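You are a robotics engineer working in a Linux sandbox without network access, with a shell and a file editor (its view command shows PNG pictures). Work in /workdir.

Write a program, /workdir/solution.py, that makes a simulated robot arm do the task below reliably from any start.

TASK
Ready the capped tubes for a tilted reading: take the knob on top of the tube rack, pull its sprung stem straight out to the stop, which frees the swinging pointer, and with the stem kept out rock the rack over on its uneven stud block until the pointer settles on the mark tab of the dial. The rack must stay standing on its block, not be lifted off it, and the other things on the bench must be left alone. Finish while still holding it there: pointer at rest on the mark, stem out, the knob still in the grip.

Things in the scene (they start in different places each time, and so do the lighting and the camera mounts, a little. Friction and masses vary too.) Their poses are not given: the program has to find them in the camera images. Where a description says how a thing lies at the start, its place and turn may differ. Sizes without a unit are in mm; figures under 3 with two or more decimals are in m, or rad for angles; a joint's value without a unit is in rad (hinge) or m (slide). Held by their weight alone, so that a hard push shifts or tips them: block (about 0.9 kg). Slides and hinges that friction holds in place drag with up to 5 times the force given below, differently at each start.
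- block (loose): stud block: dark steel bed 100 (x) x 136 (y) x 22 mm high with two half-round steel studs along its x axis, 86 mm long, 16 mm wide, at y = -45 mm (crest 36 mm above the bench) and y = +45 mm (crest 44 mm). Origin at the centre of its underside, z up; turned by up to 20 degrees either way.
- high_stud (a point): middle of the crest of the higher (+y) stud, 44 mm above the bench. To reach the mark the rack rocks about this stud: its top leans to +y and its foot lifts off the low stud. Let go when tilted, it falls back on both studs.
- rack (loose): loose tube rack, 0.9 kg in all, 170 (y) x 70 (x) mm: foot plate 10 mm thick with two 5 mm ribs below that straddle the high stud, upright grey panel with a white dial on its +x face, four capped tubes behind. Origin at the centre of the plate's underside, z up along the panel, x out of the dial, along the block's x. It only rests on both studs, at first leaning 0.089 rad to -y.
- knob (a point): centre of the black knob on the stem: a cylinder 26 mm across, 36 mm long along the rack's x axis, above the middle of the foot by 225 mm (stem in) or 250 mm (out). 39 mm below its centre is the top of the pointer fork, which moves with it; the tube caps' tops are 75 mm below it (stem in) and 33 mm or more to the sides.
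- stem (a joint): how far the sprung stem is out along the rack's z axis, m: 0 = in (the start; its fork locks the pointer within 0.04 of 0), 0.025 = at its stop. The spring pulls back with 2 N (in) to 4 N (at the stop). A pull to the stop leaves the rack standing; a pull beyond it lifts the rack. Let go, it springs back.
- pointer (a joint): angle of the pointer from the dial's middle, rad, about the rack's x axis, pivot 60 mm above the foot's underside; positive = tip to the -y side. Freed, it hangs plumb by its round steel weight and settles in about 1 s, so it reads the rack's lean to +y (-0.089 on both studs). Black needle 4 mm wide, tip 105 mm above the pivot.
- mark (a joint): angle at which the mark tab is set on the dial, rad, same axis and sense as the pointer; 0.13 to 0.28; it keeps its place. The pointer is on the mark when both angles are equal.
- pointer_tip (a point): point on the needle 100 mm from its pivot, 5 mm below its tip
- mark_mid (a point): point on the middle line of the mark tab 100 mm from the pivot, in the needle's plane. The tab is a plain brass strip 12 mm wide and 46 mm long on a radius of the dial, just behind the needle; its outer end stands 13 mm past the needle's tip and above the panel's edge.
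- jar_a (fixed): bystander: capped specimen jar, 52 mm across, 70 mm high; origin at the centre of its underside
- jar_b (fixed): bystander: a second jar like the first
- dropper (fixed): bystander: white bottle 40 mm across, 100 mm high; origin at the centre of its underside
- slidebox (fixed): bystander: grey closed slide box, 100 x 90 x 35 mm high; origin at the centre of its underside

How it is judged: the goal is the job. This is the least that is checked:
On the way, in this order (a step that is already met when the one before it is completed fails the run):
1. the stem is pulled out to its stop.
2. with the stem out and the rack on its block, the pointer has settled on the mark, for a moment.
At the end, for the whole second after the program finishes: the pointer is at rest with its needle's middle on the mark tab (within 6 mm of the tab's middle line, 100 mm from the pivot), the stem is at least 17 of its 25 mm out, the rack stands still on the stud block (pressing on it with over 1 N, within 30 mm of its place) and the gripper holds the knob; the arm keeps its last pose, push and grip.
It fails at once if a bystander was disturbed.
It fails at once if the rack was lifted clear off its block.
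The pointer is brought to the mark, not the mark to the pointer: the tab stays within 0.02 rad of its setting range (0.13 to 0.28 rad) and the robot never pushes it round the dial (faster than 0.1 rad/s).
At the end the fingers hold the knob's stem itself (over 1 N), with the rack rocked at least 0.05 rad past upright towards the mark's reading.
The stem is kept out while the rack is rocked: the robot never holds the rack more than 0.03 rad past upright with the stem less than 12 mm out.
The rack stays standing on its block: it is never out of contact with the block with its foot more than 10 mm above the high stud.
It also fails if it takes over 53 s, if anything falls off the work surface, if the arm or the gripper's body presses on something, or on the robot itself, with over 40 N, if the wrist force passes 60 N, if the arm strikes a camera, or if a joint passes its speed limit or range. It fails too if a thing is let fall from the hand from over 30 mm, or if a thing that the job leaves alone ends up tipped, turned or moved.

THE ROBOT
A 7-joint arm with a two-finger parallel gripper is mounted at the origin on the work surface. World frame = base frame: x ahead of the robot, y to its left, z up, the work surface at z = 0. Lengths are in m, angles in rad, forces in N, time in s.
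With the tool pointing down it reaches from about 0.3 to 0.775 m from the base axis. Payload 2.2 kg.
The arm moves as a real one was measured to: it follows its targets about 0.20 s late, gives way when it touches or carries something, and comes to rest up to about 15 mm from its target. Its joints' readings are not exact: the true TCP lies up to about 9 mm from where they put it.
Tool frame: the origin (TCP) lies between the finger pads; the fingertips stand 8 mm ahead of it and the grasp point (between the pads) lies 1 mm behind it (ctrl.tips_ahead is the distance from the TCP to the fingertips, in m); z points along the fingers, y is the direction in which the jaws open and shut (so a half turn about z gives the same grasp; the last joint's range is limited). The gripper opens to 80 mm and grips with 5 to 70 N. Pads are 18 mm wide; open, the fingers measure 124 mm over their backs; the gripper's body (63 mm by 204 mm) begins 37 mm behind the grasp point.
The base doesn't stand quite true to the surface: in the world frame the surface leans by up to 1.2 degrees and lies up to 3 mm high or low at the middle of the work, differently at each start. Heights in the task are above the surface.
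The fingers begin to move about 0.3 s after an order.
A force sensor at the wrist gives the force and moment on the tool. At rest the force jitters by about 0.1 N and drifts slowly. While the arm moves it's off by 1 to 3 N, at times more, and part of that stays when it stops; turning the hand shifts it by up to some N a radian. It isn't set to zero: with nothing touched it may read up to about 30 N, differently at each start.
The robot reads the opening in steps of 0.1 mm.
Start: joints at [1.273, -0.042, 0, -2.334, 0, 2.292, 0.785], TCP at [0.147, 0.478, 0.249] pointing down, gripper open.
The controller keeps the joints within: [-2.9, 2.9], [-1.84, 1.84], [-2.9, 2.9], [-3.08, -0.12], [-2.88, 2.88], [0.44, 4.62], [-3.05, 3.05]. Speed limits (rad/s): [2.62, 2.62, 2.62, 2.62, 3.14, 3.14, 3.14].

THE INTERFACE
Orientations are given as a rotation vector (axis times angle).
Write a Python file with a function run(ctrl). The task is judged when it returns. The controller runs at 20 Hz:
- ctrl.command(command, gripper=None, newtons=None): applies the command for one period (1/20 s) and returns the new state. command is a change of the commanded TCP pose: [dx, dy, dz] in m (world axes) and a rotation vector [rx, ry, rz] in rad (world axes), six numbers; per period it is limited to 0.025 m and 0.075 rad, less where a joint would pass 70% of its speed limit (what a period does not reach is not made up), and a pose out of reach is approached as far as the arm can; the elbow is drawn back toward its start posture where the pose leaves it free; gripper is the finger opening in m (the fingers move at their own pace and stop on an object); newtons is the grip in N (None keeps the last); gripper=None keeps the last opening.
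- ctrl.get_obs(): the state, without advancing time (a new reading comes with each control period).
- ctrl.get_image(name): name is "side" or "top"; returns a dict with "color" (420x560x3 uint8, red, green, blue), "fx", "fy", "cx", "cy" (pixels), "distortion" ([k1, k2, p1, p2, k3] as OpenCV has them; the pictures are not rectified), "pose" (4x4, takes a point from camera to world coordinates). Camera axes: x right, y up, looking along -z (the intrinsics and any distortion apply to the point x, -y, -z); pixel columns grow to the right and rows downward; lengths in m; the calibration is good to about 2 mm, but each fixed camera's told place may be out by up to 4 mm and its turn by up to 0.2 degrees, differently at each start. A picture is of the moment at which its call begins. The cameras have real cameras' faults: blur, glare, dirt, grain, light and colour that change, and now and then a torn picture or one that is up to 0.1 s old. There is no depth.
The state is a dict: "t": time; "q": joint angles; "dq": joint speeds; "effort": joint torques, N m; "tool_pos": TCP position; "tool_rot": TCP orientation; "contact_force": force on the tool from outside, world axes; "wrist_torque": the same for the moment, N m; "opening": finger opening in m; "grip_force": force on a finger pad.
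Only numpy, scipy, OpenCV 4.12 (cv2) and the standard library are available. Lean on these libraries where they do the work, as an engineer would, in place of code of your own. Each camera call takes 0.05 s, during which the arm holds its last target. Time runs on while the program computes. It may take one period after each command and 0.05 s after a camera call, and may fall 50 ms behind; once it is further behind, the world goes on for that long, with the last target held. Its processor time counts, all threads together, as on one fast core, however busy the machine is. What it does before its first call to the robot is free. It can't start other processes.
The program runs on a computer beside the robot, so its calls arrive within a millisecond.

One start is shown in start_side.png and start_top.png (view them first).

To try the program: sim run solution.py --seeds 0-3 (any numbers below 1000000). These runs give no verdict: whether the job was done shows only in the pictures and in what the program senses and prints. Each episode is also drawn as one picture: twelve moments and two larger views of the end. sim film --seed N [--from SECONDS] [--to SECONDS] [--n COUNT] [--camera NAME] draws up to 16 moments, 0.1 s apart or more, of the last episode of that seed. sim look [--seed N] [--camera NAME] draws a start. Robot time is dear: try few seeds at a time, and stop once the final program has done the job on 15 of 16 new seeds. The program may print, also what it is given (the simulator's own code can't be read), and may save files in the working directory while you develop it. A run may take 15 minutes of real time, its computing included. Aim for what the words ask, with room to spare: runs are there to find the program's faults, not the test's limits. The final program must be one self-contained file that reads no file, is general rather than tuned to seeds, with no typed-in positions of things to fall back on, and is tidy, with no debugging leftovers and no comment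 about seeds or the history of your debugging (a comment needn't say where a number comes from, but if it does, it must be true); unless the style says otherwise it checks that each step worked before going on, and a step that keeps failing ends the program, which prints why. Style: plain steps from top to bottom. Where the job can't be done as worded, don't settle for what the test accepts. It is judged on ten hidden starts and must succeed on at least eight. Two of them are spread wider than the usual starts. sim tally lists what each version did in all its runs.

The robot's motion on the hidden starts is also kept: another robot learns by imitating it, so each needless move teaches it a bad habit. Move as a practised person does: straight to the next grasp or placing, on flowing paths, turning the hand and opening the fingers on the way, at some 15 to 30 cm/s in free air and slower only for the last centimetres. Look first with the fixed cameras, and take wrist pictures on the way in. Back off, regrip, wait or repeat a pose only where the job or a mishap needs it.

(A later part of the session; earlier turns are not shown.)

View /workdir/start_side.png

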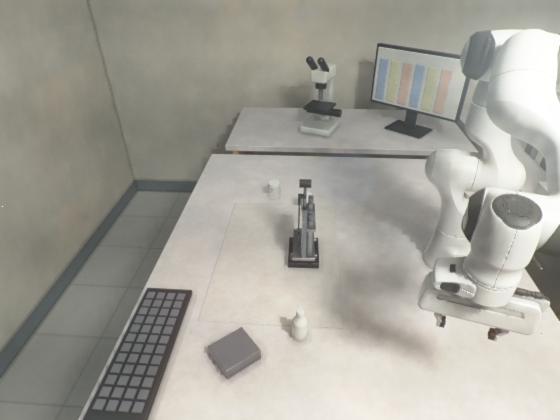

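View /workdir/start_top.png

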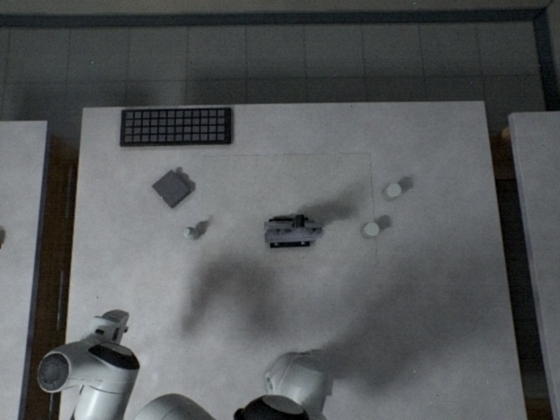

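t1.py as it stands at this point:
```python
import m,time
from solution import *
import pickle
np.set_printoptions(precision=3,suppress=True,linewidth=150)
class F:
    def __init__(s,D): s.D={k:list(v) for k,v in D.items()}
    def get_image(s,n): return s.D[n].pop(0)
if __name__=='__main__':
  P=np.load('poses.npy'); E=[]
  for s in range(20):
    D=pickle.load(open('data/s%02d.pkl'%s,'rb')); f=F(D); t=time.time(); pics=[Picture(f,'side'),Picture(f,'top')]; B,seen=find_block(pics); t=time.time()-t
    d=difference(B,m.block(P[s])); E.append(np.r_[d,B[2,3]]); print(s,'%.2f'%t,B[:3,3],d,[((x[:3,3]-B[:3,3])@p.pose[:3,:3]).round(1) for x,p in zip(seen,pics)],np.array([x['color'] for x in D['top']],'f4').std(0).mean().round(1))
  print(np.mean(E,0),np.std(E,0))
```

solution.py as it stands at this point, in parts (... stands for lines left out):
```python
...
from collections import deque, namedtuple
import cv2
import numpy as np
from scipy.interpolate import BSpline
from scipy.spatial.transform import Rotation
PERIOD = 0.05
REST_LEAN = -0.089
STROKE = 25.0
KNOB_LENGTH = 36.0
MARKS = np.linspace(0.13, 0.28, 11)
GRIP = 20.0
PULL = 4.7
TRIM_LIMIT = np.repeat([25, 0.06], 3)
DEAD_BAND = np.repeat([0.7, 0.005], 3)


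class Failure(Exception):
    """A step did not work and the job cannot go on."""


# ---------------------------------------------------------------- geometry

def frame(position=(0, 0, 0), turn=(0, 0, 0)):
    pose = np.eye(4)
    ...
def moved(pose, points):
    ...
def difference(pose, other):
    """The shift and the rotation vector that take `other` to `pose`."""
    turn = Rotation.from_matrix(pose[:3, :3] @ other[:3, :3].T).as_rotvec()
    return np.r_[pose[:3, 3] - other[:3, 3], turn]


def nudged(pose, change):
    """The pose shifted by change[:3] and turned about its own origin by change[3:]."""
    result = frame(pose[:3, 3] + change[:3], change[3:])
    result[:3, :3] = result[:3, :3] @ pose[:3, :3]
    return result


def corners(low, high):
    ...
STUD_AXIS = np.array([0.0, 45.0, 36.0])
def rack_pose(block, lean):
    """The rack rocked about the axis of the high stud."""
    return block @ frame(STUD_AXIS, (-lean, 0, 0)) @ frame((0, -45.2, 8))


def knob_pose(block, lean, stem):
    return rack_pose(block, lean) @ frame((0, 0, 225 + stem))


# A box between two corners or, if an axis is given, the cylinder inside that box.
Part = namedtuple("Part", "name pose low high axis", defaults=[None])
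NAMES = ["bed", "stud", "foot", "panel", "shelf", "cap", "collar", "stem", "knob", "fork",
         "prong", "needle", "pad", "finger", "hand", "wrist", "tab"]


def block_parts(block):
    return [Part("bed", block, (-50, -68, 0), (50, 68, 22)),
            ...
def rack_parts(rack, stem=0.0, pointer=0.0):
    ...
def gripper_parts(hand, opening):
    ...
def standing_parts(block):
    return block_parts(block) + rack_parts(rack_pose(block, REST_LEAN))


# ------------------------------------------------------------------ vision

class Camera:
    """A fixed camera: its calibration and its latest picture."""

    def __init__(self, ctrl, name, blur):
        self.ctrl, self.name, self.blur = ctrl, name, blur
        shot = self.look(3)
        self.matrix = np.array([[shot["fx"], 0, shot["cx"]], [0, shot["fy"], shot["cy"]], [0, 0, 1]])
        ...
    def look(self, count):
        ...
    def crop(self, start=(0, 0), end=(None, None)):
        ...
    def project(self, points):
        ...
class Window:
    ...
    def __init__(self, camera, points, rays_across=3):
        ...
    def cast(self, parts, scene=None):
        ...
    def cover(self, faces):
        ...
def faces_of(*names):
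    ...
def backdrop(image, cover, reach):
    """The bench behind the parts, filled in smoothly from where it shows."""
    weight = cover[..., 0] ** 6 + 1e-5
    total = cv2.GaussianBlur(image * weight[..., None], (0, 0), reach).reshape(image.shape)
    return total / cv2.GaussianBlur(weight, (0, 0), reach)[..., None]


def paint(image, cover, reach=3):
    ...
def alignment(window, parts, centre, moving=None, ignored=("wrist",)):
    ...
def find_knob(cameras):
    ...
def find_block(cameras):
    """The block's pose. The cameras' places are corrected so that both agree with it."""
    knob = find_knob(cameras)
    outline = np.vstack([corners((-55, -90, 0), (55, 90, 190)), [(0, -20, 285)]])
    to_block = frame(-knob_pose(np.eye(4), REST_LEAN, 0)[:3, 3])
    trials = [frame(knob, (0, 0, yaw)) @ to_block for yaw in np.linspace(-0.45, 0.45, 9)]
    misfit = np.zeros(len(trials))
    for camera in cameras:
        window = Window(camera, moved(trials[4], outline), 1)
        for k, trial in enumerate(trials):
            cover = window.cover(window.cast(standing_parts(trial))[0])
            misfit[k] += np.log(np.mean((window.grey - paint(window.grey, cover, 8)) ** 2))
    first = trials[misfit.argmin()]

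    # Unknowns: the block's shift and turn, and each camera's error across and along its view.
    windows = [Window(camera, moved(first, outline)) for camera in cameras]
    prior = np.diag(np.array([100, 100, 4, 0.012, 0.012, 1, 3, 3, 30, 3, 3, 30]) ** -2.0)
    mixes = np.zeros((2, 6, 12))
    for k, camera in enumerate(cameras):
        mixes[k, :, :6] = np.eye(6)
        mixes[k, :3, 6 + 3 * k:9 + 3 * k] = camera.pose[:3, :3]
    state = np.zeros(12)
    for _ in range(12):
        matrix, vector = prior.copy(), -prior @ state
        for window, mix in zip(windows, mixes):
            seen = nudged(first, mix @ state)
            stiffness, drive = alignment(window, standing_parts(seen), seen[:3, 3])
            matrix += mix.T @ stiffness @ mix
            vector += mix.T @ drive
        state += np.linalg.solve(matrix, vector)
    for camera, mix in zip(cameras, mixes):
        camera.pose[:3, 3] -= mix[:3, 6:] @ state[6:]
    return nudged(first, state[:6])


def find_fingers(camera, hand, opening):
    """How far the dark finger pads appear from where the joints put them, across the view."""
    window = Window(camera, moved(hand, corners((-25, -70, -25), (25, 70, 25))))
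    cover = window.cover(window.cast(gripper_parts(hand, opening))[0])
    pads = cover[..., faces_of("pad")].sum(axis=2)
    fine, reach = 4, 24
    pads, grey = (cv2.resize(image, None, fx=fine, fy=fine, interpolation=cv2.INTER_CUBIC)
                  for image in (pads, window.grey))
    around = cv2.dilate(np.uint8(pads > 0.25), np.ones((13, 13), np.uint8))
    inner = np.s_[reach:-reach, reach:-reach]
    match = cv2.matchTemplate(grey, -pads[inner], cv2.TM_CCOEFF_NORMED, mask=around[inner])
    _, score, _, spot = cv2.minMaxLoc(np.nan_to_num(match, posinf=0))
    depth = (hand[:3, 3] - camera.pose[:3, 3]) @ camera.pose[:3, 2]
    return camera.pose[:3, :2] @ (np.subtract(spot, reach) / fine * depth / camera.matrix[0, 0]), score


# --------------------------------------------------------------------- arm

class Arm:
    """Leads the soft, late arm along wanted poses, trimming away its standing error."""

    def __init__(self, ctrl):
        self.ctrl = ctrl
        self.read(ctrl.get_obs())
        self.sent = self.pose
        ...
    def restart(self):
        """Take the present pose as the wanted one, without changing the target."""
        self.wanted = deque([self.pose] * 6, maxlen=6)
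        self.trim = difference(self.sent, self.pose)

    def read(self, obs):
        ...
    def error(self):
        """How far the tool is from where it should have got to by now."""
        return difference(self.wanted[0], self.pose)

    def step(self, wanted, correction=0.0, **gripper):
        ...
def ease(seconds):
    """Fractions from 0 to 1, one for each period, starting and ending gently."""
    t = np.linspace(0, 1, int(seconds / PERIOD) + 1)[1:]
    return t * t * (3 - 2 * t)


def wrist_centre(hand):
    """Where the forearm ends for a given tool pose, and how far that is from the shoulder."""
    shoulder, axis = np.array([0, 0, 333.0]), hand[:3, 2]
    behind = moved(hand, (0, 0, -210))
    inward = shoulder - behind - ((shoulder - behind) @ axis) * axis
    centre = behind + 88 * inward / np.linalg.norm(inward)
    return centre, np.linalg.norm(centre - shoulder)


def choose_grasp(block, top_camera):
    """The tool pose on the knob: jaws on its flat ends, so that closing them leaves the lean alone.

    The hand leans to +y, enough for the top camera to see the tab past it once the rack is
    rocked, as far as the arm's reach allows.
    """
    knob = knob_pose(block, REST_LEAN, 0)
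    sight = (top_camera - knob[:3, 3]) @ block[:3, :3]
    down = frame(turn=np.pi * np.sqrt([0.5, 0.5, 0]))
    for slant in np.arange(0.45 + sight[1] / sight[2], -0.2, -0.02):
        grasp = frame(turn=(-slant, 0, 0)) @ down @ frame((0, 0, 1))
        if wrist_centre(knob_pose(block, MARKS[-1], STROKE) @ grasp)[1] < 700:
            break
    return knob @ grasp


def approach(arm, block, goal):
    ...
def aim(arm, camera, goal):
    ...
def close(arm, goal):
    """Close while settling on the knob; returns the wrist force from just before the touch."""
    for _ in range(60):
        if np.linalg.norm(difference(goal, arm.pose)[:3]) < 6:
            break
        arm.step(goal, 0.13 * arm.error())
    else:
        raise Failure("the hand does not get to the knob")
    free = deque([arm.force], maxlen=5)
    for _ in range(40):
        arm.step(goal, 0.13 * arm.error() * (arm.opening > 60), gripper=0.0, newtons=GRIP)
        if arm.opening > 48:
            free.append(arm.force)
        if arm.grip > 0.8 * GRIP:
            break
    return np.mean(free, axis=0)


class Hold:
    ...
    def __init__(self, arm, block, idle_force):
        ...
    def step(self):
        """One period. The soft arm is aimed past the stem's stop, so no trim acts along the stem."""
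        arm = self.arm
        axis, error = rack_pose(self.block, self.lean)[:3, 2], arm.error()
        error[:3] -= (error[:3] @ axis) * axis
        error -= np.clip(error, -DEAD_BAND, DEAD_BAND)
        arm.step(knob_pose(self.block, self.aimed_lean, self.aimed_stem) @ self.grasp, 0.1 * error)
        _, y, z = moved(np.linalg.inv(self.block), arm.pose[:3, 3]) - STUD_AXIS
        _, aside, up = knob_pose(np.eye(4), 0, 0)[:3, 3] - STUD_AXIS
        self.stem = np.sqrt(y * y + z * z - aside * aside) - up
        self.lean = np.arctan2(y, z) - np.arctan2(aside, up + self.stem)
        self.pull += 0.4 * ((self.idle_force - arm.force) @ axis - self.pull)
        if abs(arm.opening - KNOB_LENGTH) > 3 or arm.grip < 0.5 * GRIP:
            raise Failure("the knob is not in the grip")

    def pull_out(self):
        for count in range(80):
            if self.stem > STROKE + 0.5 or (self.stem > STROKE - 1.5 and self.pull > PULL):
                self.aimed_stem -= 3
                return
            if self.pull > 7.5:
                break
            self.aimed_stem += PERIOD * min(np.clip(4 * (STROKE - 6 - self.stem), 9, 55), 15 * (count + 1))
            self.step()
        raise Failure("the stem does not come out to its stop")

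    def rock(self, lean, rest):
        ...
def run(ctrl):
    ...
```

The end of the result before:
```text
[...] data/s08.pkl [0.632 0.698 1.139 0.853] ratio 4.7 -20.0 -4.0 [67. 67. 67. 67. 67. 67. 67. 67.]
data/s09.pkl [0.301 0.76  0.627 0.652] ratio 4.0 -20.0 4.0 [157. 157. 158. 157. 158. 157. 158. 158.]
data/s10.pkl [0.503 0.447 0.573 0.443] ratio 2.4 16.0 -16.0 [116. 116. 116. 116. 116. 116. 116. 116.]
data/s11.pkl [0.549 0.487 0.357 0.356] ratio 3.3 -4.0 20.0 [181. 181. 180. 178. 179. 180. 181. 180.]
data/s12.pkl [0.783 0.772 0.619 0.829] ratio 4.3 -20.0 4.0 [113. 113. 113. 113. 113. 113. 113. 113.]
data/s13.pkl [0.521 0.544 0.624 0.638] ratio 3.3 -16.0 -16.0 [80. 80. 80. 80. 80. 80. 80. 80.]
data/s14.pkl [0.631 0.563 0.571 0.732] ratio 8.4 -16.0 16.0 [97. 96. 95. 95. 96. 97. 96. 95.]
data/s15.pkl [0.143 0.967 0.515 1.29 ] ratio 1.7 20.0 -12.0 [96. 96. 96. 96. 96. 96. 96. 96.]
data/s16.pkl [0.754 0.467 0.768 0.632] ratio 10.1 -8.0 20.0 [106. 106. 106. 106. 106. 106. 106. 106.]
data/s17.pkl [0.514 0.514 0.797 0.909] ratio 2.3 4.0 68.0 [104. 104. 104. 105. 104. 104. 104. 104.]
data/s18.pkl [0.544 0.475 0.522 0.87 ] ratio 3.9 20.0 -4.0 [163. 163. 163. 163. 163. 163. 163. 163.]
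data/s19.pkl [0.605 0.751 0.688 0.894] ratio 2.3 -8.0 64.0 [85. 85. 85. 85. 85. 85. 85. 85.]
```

```bash
cd /workdir; cp solution.py old.py; cat > solution.py <<'E'
"""Pull the tube rack's stem out and rock the rack until the pointer is on the mark.

The rack is found, and the mark is read, by laying a ray-cast model of boxes and cylinders over
the camera pictures. The freed pointer hangs plumb, so it is on the mark when the rack's lean
equals the mark's angle. Lengths are in mm, angles in rad, forces in N; poses are 4x4 matrices.
"""
from collections import deque, namedtuple

import cv2
import numpy as np
from scipy.interpolate import BSpline
from scipy.spatial.transform import Rotation

PERIOD = 0.05
REST_LEAN = -0.089
STROKE = 25.0
KNOB_LENGTH = 36.0
STUD_AXIS = np.array([0.0, 45.0, 36.0])     # axis of the high stud, in the block's frame
MARKS = np.linspace(0.13, 0.28, 11)         # mark angles tried against the pictures
ON_MARK = 0.015                             # pointer error that needs no correction
GRIP = 20.0
PULL = 4.7                                  # more than the spring, well below the rack's weight
TRIM_LIMIT = np.repeat([25, 0.06], 3)
DEAD_BAND = np.repeat([0.7, 0.005], 3)      # errors not worth fighting joint friction for


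class Failure(Exception):
    """A step did not work and the job cannot go on."""


# ------------------------------------------------------------------- poses

def frame(position=(0, 0, 0), turn=(0, 0, 0)):
    pose = np.eye(4)
    pose[:3, :3] = cv2.Rodrigues(np.array(turn, float))[0]
    pose[:3, 3] = position
    return pose


def moved(pose, points):
    return np.asarray(points) @ pose[:3, :3].T + pose[:3, 3]


def difference(pose, other):
    """The shift and the rotation vector that take `other` to `pose`."""
    turn = Rotation.from_matrix(pose[:3, :3] @ other[:3, :3].T).as_rotvec()
    return np.r_[pose[:3, 3] - other[:3, 3], turn]


def nudged(pose, change):
    """The pose shifted by change[:3] and turned about its own origin by change[3:]."""
    result = frame(pose[:3, 3] + change[:3], change[3:])
    result[:3, :3] = result[:3, :3] @ pose[:3, :3]
    return result


def corners(low, high):
    return np.array([(x, y, z) for x in (low[0], high[0]) for y in (low[1], high[1])
                     for z in (low[2], high[2])], float)


def rack_pose(block, lean):
    """The rack rocked about the axis of the high stud."""
    return block @ frame(STUD_AXIS, (-lean, 0, 0)) @ frame((0, -45.2, 8))


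def knob_pose(block, lean=REST_LEAN, stem=0.0):
    return rack_pose(block, lean) @ frame((0, 0, 225 + stem))


def wrist_centre(hand):
    """Where the forearm ends for a given tool pose, and how far that is from the shoulder."""
    shoulder, axis = np.array([0, 0, 333.0]), hand[:3, 2]
    behind = moved(hand, (0, 0, -210))
    inward = shoulder - behind - ((shoulder - behind) @ axis) * axis
    centre = behind + 88 * inward / np.linalg.norm(inward)
    return centre, np.linalg.norm(centre - shoulder)


# ------------------------------------------------------------------ shapes
# Sizes that the task does not give are estimates, most of them fitted to camera pictures.

# A box between two corners or, if an axis is given, the cylinder inside that box.
Part = namedtuple("Part", "name pose low high axis", defaults=[None])
RACK_NAMES = ["foot", "panel", "shelf", "cap", "collar", "stem", "knob", "fork", "prong"]
NAMES = ["bed", "stud", *RACK_NAMES, "needle", "tab", "pad", "finger", "hand", "arm"]
FACES = 1 + 3 * len(NAMES)                  # the bench, then three visible faces for each name


def faces_of(*names):
    return [1 + 3 * NAMES.index(name) + k for name in names for k in range(3)]


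def block_parts(block):
    return [Part("bed", block, (-50, -68, 0), (50, 68, 22)),
            Part("stud", block, (-43, -53, 20), (43, -37, 36), 0),
            Part("stud", block, (-43, 37, 28), (43, 53, 44), 0),
            Part("stud", block, (-43, 37, 22), (43, 53, 36))]


def rack_parts(rack, stem=0.0, pointer=0.0):
    slider = rack @ frame((0, 0, stem))
    needle = rack @ frame((0, 0, 60), (pointer, 0, 0))
    caps = [Part("cap", rack, (-27, y - 9, 136), (-9, y + 9, 150), 2)
            for y in (-64.5, -42.5, 42.5, 64.5)]
    return caps + [Part("foot", rack, (-35, -85, 0), (35, 85, 10)),
                   Part("panel", rack, (-6.4, -84, 10), (6.4, 84, 139)),
                   Part("shelf", rack, (-33, -83, 106), (-6.4, 83, 114)),
                   Part("collar", rack, (-6.3, -6.3, 139), (6.3, 6.3, 153), 2),
                   Part("stem", slider, (-4.3, -4.3, 110), (4.3, 4.3, 215), 2),
                   Part("knob", slider, (-18, -13, 212), (18, 13, 238), 0),
                   Part("fork", slider, (-5, -9, 181), (20, 9, 186)),
                   Part("prong", slider, (14, -9.5, 157), (20, 9.5, 181)),
                   Part("needle", needle, (16, -2, 0), (17.5, 2, 105))]


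def standing_parts(block):
    return block_parts(block) + rack_parts(rack_pose(block, REST_LEAN))


def tab_part(rack, mark):
    return Part("tab", rack @ frame((0, 0, 60), (mark, 0, 0)), (8.3, -6, 72), (10.8, 6, 118))


def gripper_parts(hand, opening):
    parts = [Part("hand", hand, (-22, -100, -50), (22, 100, -38)),
             Part("hand", hand, (-31, -102, -104), (31, 102, -50))]
    for side in (hand, hand @ frame(turn=(0, 0, np.pi))):
        finger = side @ frame((0, opening / 2, 0))
        parts += [Part("pad", finger, (-9, 0, -10), (9, 5, 8)),
                  Part("finger", finger, (-7, 5, -38), (7, 12, 6))]
    return parts


def arm_parts(hand):
    """A generous envelope of hand and wrist; the pixels that it covers are not used."""
    wrist = hand.copy()
    wrist[:3, 3] = wrist_centre(hand)[0]
    return [Part("arm", hand, (-33, -104, -106), (33, 104, -36)),
            Part("arm", hand, (-55, -55, -300), (55, 55, -100), 2),
            Part("arm", wrist, (-70, -70, -70), (70, 70, 70), 2)]


# ------------------------------------------------------------------ vision

class Camera:
    """A fixed camera: its calibration and its latest picture."""

    def __init__(self, ctrl, name, blur):
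        self.ctrl, self.name, self.blur = ctrl, name, blur
        shot = self.look(3)
        self.matrix = np.array([[shot["fx"], 0, shot["cx"]], [0, shot["fy"], shot["cy"]], [0, 0, 1]])
        self.distortion = np.array(shot["distortion"], float)
        self.pose = np.array(shot["pose"]) @ np.diag([1.0, -1, -1, 1])
        self.pose[:3, 3] *= 1000

    def look(self, count):
        shots = [self.ctrl.get_image(self.name) for _ in range(count)]
        self.shots = np.array([shot["color"] for shot in shots])
        return shots[0]

    def picture(self, start=(0, 0), end=(None, None)):
        """The median of the latest shots, which drops a torn one."""
        return np.float32(np.median(self.shots[:, start[1]:end[1], start[0]:end[0]], axis=0))

    def project(self, points):
        local = (points - self.pose[:3, 3]) @ self.pose[:3, :3]
        pixels, _ = cv2.projectPoints(local.reshape(-1, 3), np.zeros(3), np.zeros(3),
                                      self.matrix, self.distortion)
        return pixels.reshape(*local.shape[:-1], 2)


class Window:
    """The piece of a camera's picture around some points, into which parts can be ray-cast."""

    def __init__(self, camera, points, rays_across=3):
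        self.camera, self.across = camera, rays_across
        pixels = camera.project(points)
        self.origin = np.maximum(pixels.min(axis=0) - 4, 0).astype(int)
        self.color = camera.picture(self.origin, np.maximum(pixels.max(axis=0) + 5, 0).astype(int))
        self.grey = self.color.mean(axis=2)
        grid = np.moveaxis(np.indices(np.multiply(self.grey.shape, rays_across))[::-1], 0, 2)
        self.pixel_of_ray = (grid // rays_across) @ (1, self.grey.shape[1])
        jitter = np.random.default_rng(0).random(grid.shape)
        spots = (grid + jitter) / rays_across - 0.5 + self.origin
        flat = cv2.undistortPoints(spots.reshape(-1, 1, 2), camera.matrix, camera.distortion)
        rays = np.dstack([flat.reshape(grid.shape), np.ones(grid.shape[:2])]) @ camera.pose[:3, :3].T
        self.rays = np.ascontiguousarray(np.moveaxis(rays, 2, 0), np.float32)

    def cast(self, parts, scene=None):
        """For each ray the face that it hits and its depth, optionally on top of an earlier cast."""
        shape = self.pixel_of_ray.shape
        faces, depth = ((np.zeros(shape, int), np.full(shape, np.inf, np.float32))
                        if scene is None else (scene[0].copy(), scene[1].copy()))
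        for part in parts:
            outline = self.camera.project(moved(part.pose, corners(part.low, part.high)))
            outline = (outline - self.origin + 0.5) * self.across
            left, top = np.maximum(outline.min(axis=0) - 2, 0).astype(int)
            right, bottom = np.maximum(outline.max(axis=0) + 3, 0).astype(int)
            area = np.s_[top:bottom, left:right]
            # In these coordinates the part is the unit box or the unit cylinder.
            half = np.subtract(part.high, part.low) / 2
            eye = (self.camera.pose[:3, 3] - part.pose[:3, 3]) @ part.pose[:3, :3]
            eye = np.float32((eye - part.low - half) / half)[:, None, None]
            ray = np.tensordot(np.float32(part.pose[:3, :3] / half).T,
                               self.rays[:, top:bottom, left:right], 1) + np.float32(1e-12)
            middle, span = -eye / ray, 1 / np.abs(ray)
            if part.axis is not None:
                i, j = (k for k in range(3) if k != part.axis)
                square = ray[i] ** 2 + ray[j] ** 2
                inside = square - (eye[i] * ray[j] - eye[j] * ray[i]) ** 2
                middle[i] = middle[j] = -(eye[i] * ray[i] + eye[j] * ray[j]) / square
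                span[i] = span[j] = np.sign(inside) * np.sqrt(np.abs(inside)) / square
            entries = middle - span
            entry = entries.max(axis=0)
            hit = (entry < (middle + span).min(axis=0)) & (entry < depth[area])
            depth[area][hit] = entry[hit]
            faces[area][hit] = faces_of(part.name)[0] + entries[:, hit].argmax(axis=0)
        return faces, depth

    def cover(self, scene):
        """The share that each face has of each pixel, blurred as by the lens."""
        hits = np.bincount((self.pixel_of_ray * FACES + scene[0]).ravel(), minlength=self.grey.size * FACES)
        shares = np.float32(hits).reshape(*self.grey.shape, FACES) / self.across ** 2
        return cv2.GaussianBlur(shares, (5, 5), self.camera.blur)


def share_of(cover, *names):
    return cover[..., faces_of(*names)].sum(axis=-1)


def backdrop(image, bench_share, reach):
    """The bench behind the parts, filled in smoothly from where it shows."""
    weight = bench_share ** 6 + 1e-5
    return cv2.GaussianBlur(image * weight, (0, 0), reach) / cv2.GaussianBlur(weight, (0, 0), reach)


def paint(image, cover, reach):
    """The model picture closest to the image, with one shade for each face."""
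    bench = cover[..., 0] * backdrop(image, cover[..., 0], reach)
    shares = cover[..., 1:].reshape(image.size, -1)
    shades = np.linalg.solve(shares.T @ shares + 0.05 * np.eye(FACES - 1),
                             shares.T @ (image - bench).ravel() + 0.05 * image.mean() / 2)
    return np.float32(bench + (shares @ shades).reshape(image.shape))


def unexplained(windows, parts):
    """The share of the pictures' detail that the parts fail to explain."""
    shares = []
    for window in windows:
        model = paint(window.grey, window.cover(window.cast(parts)), 8)
        plain = cv2.GaussianBlur(window.grey, (0, 0), 8)
        shares.append(np.mean((window.grey - model) ** 2) / np.mean((window.grey - plain) ** 2))
    return np.mean(shares)


def alignment(window, parts, centre, moving):
    """Normal equations for the shift and turn about `centre` that lay the moving parts on the picture."""
    faces, depth = scene = window.cast(parts)
    cover = window.cover(scene)
    model = paint(window.grey, cover, 3)
    step, view = window.across, window.camera.pose
    depth = np.where(np.isin(faces, faces_of(*moving)), depth, np.float32(1e6))
    depth = cv2.erode(depth, np.ones((3 * step, 3 * step), np.uint8))[step // 2::step, step // 2::step]
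    used = (depth < 1e6) & (share_of(cover, "arm") < 0.05)
    if not used.any():
        return np.zeros((6, 6)), np.zeros(6)
    rays = window.rays[:, step // 2::step, step // 2::step][:, used].T
    depth, error, shares = depth[used][:, None], (window.grey - model)[used], cover[used][:, 1:]
    slope = np.dstack(np.gradient(model)[::-1])[used]
    push = -(slope * window.camera.matrix[0, 0] / depth) @ view[:3, :2].T
    push -= (push * rays).sum(axis=1, keepdims=True) * view[:3, 2]
    jacobian = np.hstack([push, np.cross(view[:3, 3] + rays * depth - centre, push)])
    weight = 1 / (6 * (np.mean(error ** 2) + error ** 2))
    # What other face shades could explain equally well says nothing about the pose.
    weighted = shares.T * weight
    jacobian -= shares @ np.linalg.solve(weighted @ shares + 1e-4 * np.eye(FACES - 1), weighted @ jacobian)
    return (jacobian.T * weight) @ jacobian, (jacobian.T * weight) @ error


def knob_candidates(cameras):
    """Places where both cameras see a small dark blob at the knob's height above a large dark body."""
    x, y = np.meshgrid(np.arange(300, 820, 4.0), np.arange(-340, 340, 4.0))
    places, knob = np.dstack([x, y, 0 * x]), knob_pose(np.eye(4))[:3, 3]
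    score = 1.0
    for camera in cameras:
        light = np.log(camera.picture().mean(axis=2) + 5)
        blob = cv2.GaussianBlur(light, (0, 0), 7) - cv2.GaussianBlur(light, (0, 0), 2.5)
        body = cv2.blur(cv2.morphologyEx(light, cv2.MORPH_BLACKHAT, np.ones((61, 61), np.uint8)), (21, 21))
        for response, offset in ((blob, knob), (body, (0, 0, 60))):
            pixels = np.float32(camera.project(places + offset))
            score = score * cv2.remap(response, pixels, None, cv2.INTER_LINEAR).clip(0.01)
    peaks = (score == cv2.dilate(score, np.ones((5, 5), np.uint8))) & (score > 0.25 * score.max())
    return places[peaks][np.argsort(-score[peaks])[:4]] + knob


def fit_block(cameras):
    """The block's pose, each camera's error of place, and the share of detail left unexplained."""
    outline = np.vstack([corners((-55, -90, 0), (55, 90, 190)), [(0, -20, 285)]])
    to_block = frame(-knob_pose(np.eye(4))[:3, 3])
    trials = []
    for knob in knob_candidates(cameras):
        windows = [Window(camera, moved(frame(knob) @ to_block, outline), 1) for camera in cameras]
        for yaw in np.linspace(-0.44, 0.44, 9):
            trial = frame(knob, (0, 0, yaw)) @ to_block
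            trials.append((unexplained(windows, standing_parts(trial)), trial))
    first = min(trials, key=lambda trial: trial[0])[1]

    # Unknowns: the block's shift and turn, then each camera's error across and along its view.
    windows = [Window(camera, moved(first, outline)) for camera in cameras]
    prior = np.diag(np.array([100, 100, 4, 0.012, 0.012, 1, 3, 3, 30, 3, 3, 30]) ** -2.0)
    mixes = np.zeros((2, 6, 12))
    for k, camera in enumerate(cameras):
        mixes[k, :, :6] = np.eye(6)
        mixes[k, :3, 6 + 3 * k:9 + 3 * k] = camera.pose[:3, :3]
    state = np.zeros(12)
    for _ in range(14):
        matrix, vector = prior.copy(), -prior @ state
        for window, mix in zip(windows, mixes):
            seen = nudged(first, mix @ state)
            stiffness, drive = alignment(window, standing_parts(seen), seen[:3, 3], NAMES)
            matrix += mix.T @ stiffness @ mix
            vector += mix.T @ drive
        state += np.linalg.solve(matrix, vector)
    misfit = np.mean([unexplained([window], standing_parts(nudged(first, mix @ state)))
                      for window, mix in zip(windows, mixes)])
    return nudged(first, state[:6]), mixes[:, :3, 6:] @ state[6:], misfit


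def find_block(cameras):
    """The block's pose. The cameras' places are corrected so that both agree with it."""
    for attempt in range(3):
        if attempt:
            for camera in cameras:
                camera.look(5)
        block, errors, misfit = fit_block(cameras)
        if misfit < 0.5:
            for camera, error in zip(cameras, errors):
                camera.pose[:3, 3] -= error
            return block
    raise Failure("the rack cannot be found in the pictures")


def find_fingers(camera, hand, opening):
    """How far the dark finger pads appear from where the joints put them, and how well they match."""
    window = Window(camera, moved(hand, corners((-25, -70, -25), (25, 70, 25))))
    pads = share_of(window.cover(window.cast(gripper_parts(hand, opening))), "pad")
    zoom, reach = 4, 22
    pads, light = (cv2.resize(image, None, fx=zoom, fy=zoom, interpolation=cv2.INTER_CUBIC)
                   for image in (pads, np.log(window.grey + 10)))
    around = cv2.dilate(np.uint8(pads > 0.25), np.ones((13, 13), np.uint8))
    inner = np.s_[reach:-reach, reach:-reach]
    match = cv2.matchTemplate(light, -pads[inner], cv2.TM_CCOEFF_NORMED, mask=around[inner])
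    _, score, _, spot = cv2.minMaxLoc(np.nan_to_num(match, posinf=0, neginf=0))
    mm_per_pixel = (hand[:3, 3] - camera.pose[:3, 3]) @ camera.pose[:3, 2] / camera.matrix[0, 0]
    return camera.pose[:3, :2] @ np.subtract(spot, reach) / zoom * mm_per_pixel, score


def find_rocked_rack(cameras, block, lean, stem, hand):
    """Refine the held rack's pose. Returns that pose, its lean, and all the parts in the scene."""
    guess, axes = rack_pose(block, lean), np.kron(np.eye(2), block[:3, :3])
    pivot = frame(moved(block, STUD_AXIS))
    from_pivot = np.linalg.inv(pivot) @ guess
    outline = np.vstack([corners((-45, -90, 0), (45, 90, 150)), corners((-20, -15, 210), (20, 15, 265))])
    windows = [Window(camera, moved(guess, outline)) for camera in cameras]
    around = block_parts(block) + gripper_parts(hand, KNOB_LENGTH) + arm_parts(hand)
    prior = axes @ np.diag(np.array([5, 2, 1, 0.008, 0.015, 0.02]) ** -2.0) @ axes.T
    state, rack, seen_lean = np.zeros(6), guess, lean
    for _ in range(7):
        parts = around + rack_parts(rack, stem, seen_lean) + [tab_part(rack, lean)]
        matrix, vector = prior.copy(), -prior @ state
        for window in windows:
            stiffness, drive = alignment(window, parts, pivot[:3, 3], RACK_NAMES)
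            matrix += stiffness
            vector += drive
        state += np.linalg.solve(matrix, vector)
        rack, seen_lean = nudged(pivot, state) @ from_pivot, lean - state[3:] @ block[:3, 0]
    return rack, seen_lean, around + rack_parts(rack, stem, seen_lean)


def shading_misfit(image, cover, weight, noise, expected, spread):
    """Robust misfit of an image to the best face shades, given what shades are to be expected."""
    shares, rest = cover.reshape(weight.size, -1), image.ravel() - (cover @ expected).ravel()
    weight, error = weight.ravel(), np.zeros(weight.size)
    for _ in range(2):
        weighted = shares.T * weight / (4 * noise ** 2 + error ** 2)
        change = np.linalg.solve(weighted @ shares + np.diag(spread ** -2.0), weighted @ rest)
        error = rest - shares @ change
    return weight @ np.log1p((error / (2 * noise)) ** 2) + np.sum((change / spread) ** 2)


def mark_misfits(camera, rack, parts):
    """For each angle in MARKS, how badly a brass tab there fits the brightness and the yellowness."""
    window = Window(camera, moved(rack, corners((-10, -50, 135), (28, 10, 178))), 4)
    scene = window.cast(parts)
    covers = np.array([window.cover(window.cast([tab_part(rack, mark)], scene)) for mark in MARKS])
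    tab, black = faces_of("tab"), faces_of("needle", "knob", "prong", "fork", "collar")
    tab_shares = share_of(covers, "tab")
    covers[..., tab] = 0
    covers[..., tab[0]] = tab_shares        # one colour for the whole tab
    near = cv2.GaussianBlur(np.float32(tab_shares.max(axis=0) > 0.08), (0, 0), 1.5)
    weight = (np.minimum(3 * near, 1) + 0.05) * (share_of(covers[0], "arm") < 0.05)

    color = window.color / np.percentile(window.color, 85, axis=(0, 1))
    brightness, yellowness = np.float32(color.mean(axis=2)), np.float32(color @ (0.6, 0.4, -1))
    shade, tint = np.tile([0.4, 0.3], (FACES, 1)), np.tile([0, 0.025], (FACES, 1))
    shade[black], shade[tab], tint[tab] = (0.13, 0.12), (0.3, 0.13), (0.09, 0.04)
    misfits = np.zeros(len(MARKS))
    for image, noise, smear, prior in ((brightness, 0.05, 0.1, shade), (yellowness, 0.012, 1.5, tint)):
        bench = backdrop(image, covers[..., 0].min(axis=0), 2.5)
        for k, cover in enumerate(covers):
            cover = cv2.GaussianBlur(cover, (0, 0), smear)
            misfits[k] += shading_misfit(image - cover[..., 0] * bench, cover[..., 1:], weight,
                                         noise, *prior[1:].T)
    return misfits


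def likely_mark(misfits):
    """The mark's expected angle and its standard deviation."""
    angles = np.linspace(MARKS[0], MARKS[-1], 100)
    chance = np.exp(-np.interp(angles, MARKS, misfits - misfits.min()) / 2)
    mark = np.average(angles, weights=chance)
    return mark, np.sqrt(np.average((angles - mark) ** 2, weights=chance))


# --------------------------------------------------------------------- arm

class Arm:
    """Leads the soft, late arm along wanted poses, trimming away its standing error."""

    def __init__(self, ctrl):
        self.ctrl = ctrl
        self.read(ctrl.get_obs())
        self.sent = self.pose
        self.restart()

    def restart(self):
        """Take the present pose as the wanted one, without changing the target."""
        self.wanted = deque([self.pose] * 6, maxlen=6)
        self.trim = difference(self.sent, self.pose)

    def read(self, obs):
        self.pose = frame(1000 * np.array(obs["tool_pos"]), obs["tool_rot"])
        self.force = np.array(obs["contact_force"])
        self.opening, self.grip = 1000 * obs["opening"], obs["grip_force"]

    def error(self):
        """How far the tool is from where it should have got to by now."""
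        return difference(self.wanted[0], self.pose)

    def step(self, wanted, correction=0.0, **gripper):
        self.trim = np.clip(self.trim + correction, -TRIM_LIMIT, TRIM_LIMIT)
        target = nudged(wanted, self.trim)
        self.read(self.ctrl.command(difference(target, self.sent) / np.repeat([1000, 1], 3), **gripper))
        self.sent = target
        self.wanted.append(wanted)

    def holds_knob(self):
        return abs(self.opening - KNOB_LENGTH) < 3 and self.grip > GRIP / 2


def ease(seconds):
    """Fractions from 0 to 1, one for each period, starting and ending gently."""
    t = np.linspace(0, 1, round(seconds / PERIOD) + 1)[1:]
    return t * t * (3 - 2 * t)


def choose_grasp(block, top_camera):
    """The tool pose on the knob: jaws on its flat ends, so that closing them leaves the lean alone.

    The hand slants to +y, as far as the arm's reach allows, so that the top camera sees the tab
    past it once the rack is rocked.
    """
    sight = (top_camera.pose[:3, 3] - knob_pose(block)[:3, 3]) @ block[:3, :3]
    down = frame(turn=np.pi * np.sqrt([0.5, 0.5, 0]))
    for slant in np.linspace(0.45 + sight[1] / sight[2], -0.2, 30):
        grasp = frame(turn=(-slant, 0, 0)) @ down @ frame((0, 0, 1))
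        if wrist_centre(knob_pose(block, MARKS[-1], STROKE) @ grasp)[1] < 700:
            break
    return knob_pose(block) @ grasp


def approach(arm, block, goal):
    """One arc to the knob, whose straight end brings the knob in between the open fingers."""
    start, end = arm.pose, goal[:3, 3]
    back = block[:3, :3] @ (0, 0.66, 0.75)
    points = [start[:3, 3], (2 * start[:3, 3] + end) / 3 + (0, 0, 50), end + 135 * back, end + 55 * back, end]
    path = BSpline([0, 0, 0, 0, 0.6, 1, 1, 1, 1], points, 3)(np.linspace(0, 1, 300))
    along = np.r_[0, np.cumsum(np.linalg.norm(np.diff(path, axis=0), axis=1))]
    turn = difference(goal, start)[3:]
    done = speed = 0.0
    while done < along[-1]:
        left = along[-1] - done
        speed = min(speed + 30, 280, 20 + 3 * left)
        done += speed * PERIOD
        place = [np.interp(done, along, path[:, k]) for k in range(3)]
        turned = min(done / (along[-1] - 40), 1) * turn
        arm.step(nudged(start, np.r_[place - start[:3, 3], turned]), 0.1 * arm.error() * (left < 120))


def centre_fingers(arm, camera, goal):
    """Shift the goal by the error of the joint readings that the camera sees, and move in."""
    for _ in range(2):
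        camera.look(1)
        offset, score = find_fingers(camera, arm.pose, arm.opening)
        if score > 0.4:
            break
    else:
        print("The finger pads cannot be made out; going by the joint readings.")
        offset = np.zeros(3)
    for count in range(1, 60):
        arm.step(frame(-min(count / 4, 1) * offset) @ goal, 0.13 * arm.error())
        if count >= 4 and np.linalg.norm(goal[:3, 3] - offset - arm.pose[:3, 3]) < 6:
            return
    raise Failure("the hand does not get to the knob")


def close_on_knob(arm):
    """Close while the arm settles. Returns the wrist force before the touch, or None after a miss."""
    goal, forces = arm.wanted[-1], deque([arm.force], maxlen=5)
    for _ in range(40):
        arm.step(goal, 0.13 * arm.error() * (arm.opening > 60), gripper=0.0, newtons=GRIP)
        if arm.opening > 48:
            forces.append(arm.force)
        if arm.holds_knob():
            return np.mean(forces, axis=0)
    return None


def grasp_knob(arm, camera, goal):
    """Take the knob; returns the wrist force reading with nothing touched."""
    for _ in range(2):
        centre_fingers(arm, camera, goal)
        idle_force = close_on_knob(arm)
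        if idle_force is not None:
            return idle_force
        for _ in ease(1.2):
            arm.step(goal, gripper=0.08)
    raise Failure("the fingers do not get hold of the knob")


class Hold:
    """The knob in the hand, with the lean, stem travel and pull that the arm's readings give."""

    def __init__(self, arm, block, idle_force):
        self.arm, self.idle_force = arm, idle_force
        # The block is put where the joint readings have it, going by the knob in the hand.
        self.block = frame(arm.pose[:3, 3] - knob_pose(block)[:3, 3]) @ block
        self.grasp = np.linalg.inv(knob_pose(self.block)) @ arm.pose
        self.lean, self.stem, self.pull = REST_LEAN, 0.0, 0.0
        self.aimed_lean, self.aimed_stem = REST_LEAN, 0.0
        arm.restart()

    def step(self, gain=0.1):
        """One period. The soft arm is aimed past the stem's stop, so no trim acts along the stem."""
        arm = self.arm
        axis, error = rack_pose(self.block, self.lean)[:3, 2], arm.error()
        error[:3] -= (error[:3] @ axis) * axis
        error -= np.clip(error, -DEAD_BAND, DEAD_BAND)
        arm.step(knob_pose(self.block, self.aimed_lean, self.aimed_stem) @ self.grasp, gain * error)
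        if not arm.holds_knob():
            raise Failure("the knob slipped out of the grip")
        _, y, z = moved(np.linalg.inv(self.block), arm.pose[:3, 3]) - STUD_AXIS
        _, aside, up = knob_pose(np.eye(4), 0)[:3, 3] - STUD_AXIS
        self.stem = np.sqrt(y * y + z * z - aside * aside) - up
        self.lean = np.arctan2(y, z) - np.arctan2(aside, up + self.stem)
        self.pull += 0.4 * ((self.idle_force - arm.force) @ axis - self.pull)

    def pull_out(self):
        """Pull until travel and force show the stop: the shorter the travel, the more force it takes."""
        for count in range(1, 80):
            short = STROKE - self.stem
            if short < -0.5 or (short < 2.5 and self.pull > PULL + max(short - 0.4, 0)):
                return
            if self.pull > 8:
                break
            self.aimed_stem += PERIOD * min(np.clip(4 * (short - 6), 11, 55), 15 * count)
            self.step()
        raise Failure("the stem does not come out to its stop")

    def rock(self, lean, slack=0.0):
        """Rock to a lean with a light pull on the stop, giving up `slack` of the aim past it."""
        start = self.aimed_lean
        for count, share in enumerate(np.r_[ease(0.5 + 4.5 * abs(lean - start)), np.ones(12)]):
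            astray = self.stem - np.clip(self.stem, STROKE - 2.5, STROKE + 1.5)
            self.aimed_stem += 0.2 * (PULL - self.pull - astray) - slack / 5 * (count < 5)
            self.aimed_lean = start + share * (lean - start)
            self.step()
        if abs(self.lean - lean) > 0.04:
            raise Failure("the rack does not follow the hand")

    def come_to_rest(self):
        """Keep the target until the rack, and with it the pointer, has been still for a while."""
        leans = deque(maxlen=10)
        for _ in range(80):
            self.step(gain=0)
            leans.append(self.lean)
            if len(leans) == leans.maxlen and np.ptp(leans) < 0.002:
                break
        else:
            raise Failure("the rack does not come to rest")
        if abs(self.stem - STROKE) > 5:
            raise Failure(f"the knob is {self.stem:.0f} mm out instead of {STROKE:.0f}")


# --------------------------------------------------------------------- job

def do_job(ctrl):
    # 1. Find the rack and take a first reading of the mark, which the knob may partly hide.
    side, top = Camera(ctrl, "side", blur=0.65), Camera(ctrl, "top", blur=0.85)
    block = find_block([side, top])
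    misfits = 0.5 * mark_misfits(top, rack_pose(block, REST_LEAN), standing_parts(block))
    mark, doubt = likely_mark(misfits)
    print(f"Rack found; the mark reads {mark:.3f} +- {doubt:.3f} rad.")

    # 2. Take the knob.
    arm = Arm(ctrl)
    goal = choose_grasp(block, top)
    approach(arm, block, goal)
    hold = Hold(arm, block, grasp_knob(arm, side, goal))

    # 3. Pull the stem out to its stop.
    hold.pull_out()
    print(f"Stem at its stop after {hold.stem:.1f} mm, pulling {hold.pull:.1f} N.")

    # 4. Rock the rack to the mark. Once rocking, the arm's friction no longer eats up the pull.
    hold.rock(mark, slack=5)

    # 5. The tab now stands clear of the knob: read it again and correct the lean if need be.
    for attempt in range(4):
        side.look(1)
        top.look(3)
        hand = knob_pose(block, hold.lean, hold.stem) @ hold.grasp
        rack, lean, parts = find_rocked_rack([side, top], block, hold.lean, hold.stem, hand)
        misfits += mark_misfits(top, rack, parts)
        mark, doubt = likely_mark(misfits)
        print(f"The rack leans {lean:.3f} rad; the mark reads {mark:.3f} +- {doubt:.3f} rad.")
        if abs(mark - lean) < ON_MARK + 0.007 * attempt:
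            break
        hold.rock(hold.aimed_lean + mark - lean)
    else:
        raise Failure("the pointer cannot be brought onto the mark")

    # 6. Let the pointer settle, and keep holding.
    hold.come_to_rest()
    print(f"Holding the pointer on the mark, stem {hold.stem:.1f} mm out, pulling {hold.pull:.1f} N.")


def run(ctrl):
    try:
        do_job(ctrl)
    except Failure as reason:
        print(f"Stopped: {reason}.")
E
cat > t2.py <<'E'
from t1 import *
import glob, solution as S
for f in sorted(glob.glob('data/s*')):
    D=pickle.load(open(f,'rb')); ff=F(D); cams=[Camera(ff,'side',.65),Camera(ff,'top',.85)]
    t=time.time(); B,er,mis=fit_block(cams); t1=time.time()-t; K=knob_candidates(cams)
    wrong=[]
    for d in ((0,65,0),(-60,20,0),(0,150,0)):
        S.knob_candidates=lambda c:K[:1]+d; b2,_,m2=fit_block(cams); wrong.append(m2)
    S.knob_candidates=knob_candidates
    for c,e in zip(cams,er): c.pose[:3,3]-=e
    t=time.time(); mk=likely_mark(mark_misfits(cams[1],rack_pose(B,REST_LEAN),standing_parts(B)))
    print(f,len(K),'%.2f %.2f mis %.2f'%(t1,time.time()-t,mis),np.array(wrong),B[:3,3],'first off',(K[0]-knob_pose(B)[:3,3]).round(0),np.array(mk))
E
python3 t2.py
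```

```text
data/s00.pkl 2 0.30 0.02 mis 0.17 [0.904 0.925 1.134] [677.869  -2.634  -0.923] first off [-3. -0.  1.] [0.201 0.012]
data/s01.pkl 1 0.24 0.02 mis 0.23 [0.925 0.875 1.129] [489.56   13.131   1.503] first off [ 7.  0. -1.] [0.2   0.038]
data/s02.pkl 1 0.23 0.02 mis 0.27 [0.888 1.15  1.085] [ 427.423 -135.432   -3.023] first off [-6. -3.  3.] [0.163 0.021]
data/s03.pkl 1 0.22 0.01 mis 0.26 [1.035 0.943 1.037] [ 563.227 -166.871   -0.014] first off [-1.  0.  0.] [0.178 0.029]
data/s04.pkl 1 0.24 0.02 mis 0.15 [0.684 0.906 1.06 ] [598.151  39.043   0.621] first off [-5.  5. -1.] [0.268 0.008]
data/s05.pkl 1 0.25 0.01 mis 0.26 [0.931 0.908 1.075] [670.077 151.557  -1.625] first off [5. 0. 2.] [0.161 0.015]
data/s06.pkl 2 0.26 0.01 mis 0.25 [0.823 0.83  1.12 ] [536.265 -10.125  -0.189] first off [-4.  4.  0.] [0.208 0.025]
data/s07.pkl 1 0.25 0.02 mis 0.28 [1.036 0.955 1.069] [658.841 110.512  -0.055] first off [-4.  1.  0.] [0.251 0.004]
data/s08.pkl 1 0.24 0.02 mis 0.19 [0.939 0.748 1.159] [500.392 122.883   0.556] first off [ 5.  3. -0.] [0.188 0.017]
data/s09.pkl 1 0.24 0.02 mis 0.18 [1.088 0.92  0.791] [603.967  63.105  -4.655] first off [1. 3. 5.] [0.14  0.009]
data/s10.pkl 1 0.22 0.02 mis 0.12 [0.794 0.84  1.071] [619.415 -94.111  -2.96 ] first off [-2.  8.  3.] [0.161 0.019]
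data/s11.pkl 1 0.26 0.02 mis 0.23 [0.835 0.962 1.035] [574.704  90.412  -1.522] first off [3. 3. 2.] [0.274 0.006]
data/s12.pkl 1 0.27 0.02 mis 0.29 [0.775 0.938 0.909] [605.088  72.028   1.438] first off [ 3.  3. -1.] [0.277 0.004]
data/s13.pkl 1 0.27 0.02 mis 0.30 [1.024 1.003 1.206] [610.082 184.791   1.117] first off [ 4. -0. -1.] [0.252 0.024]
data/s14.pkl 1 0.23 0.02 mis 0.33 [0.912 0.846 0.989] [ 671.024 -105.588    1.505] first off [-2.  6. -1.] [0.186 0.034]
data/s15.pkl 2 0.32 0.02 mis 0.41 [1.066 1.16  1.038] [584.195   9.112  -2.561] first off [-10.  13.   3.] [0.209 0.018]
data/s16.pkl 1 0.25 0.02 mis 0.29 [0.87  1.046 1.072] [530.495  25.955  -0.174] first off [ 1.  4. -0.] [0.161 0.021]
data/s17.pkl 2 0.30 0.02 mis 0.17 [0.895 0.95  1.08 ] [508.138 -98.296   2.592] first off [ 7. -3. -2.] [0.177 0.033]
data/s18.pkl 1 0.27 0.02 mis 0.28 [0.953 0.976 1.031] [547.159  72.93   -1.274] first off [-4.  2.  2.] [0.197 0.019]
data/s19.pkl 2 0.34 0.02 mis 0.32 [0.784 1.013 0.991] [648.714  59.374  -0.387] first off [1. 4. 1.] [0.193 0.009]
```

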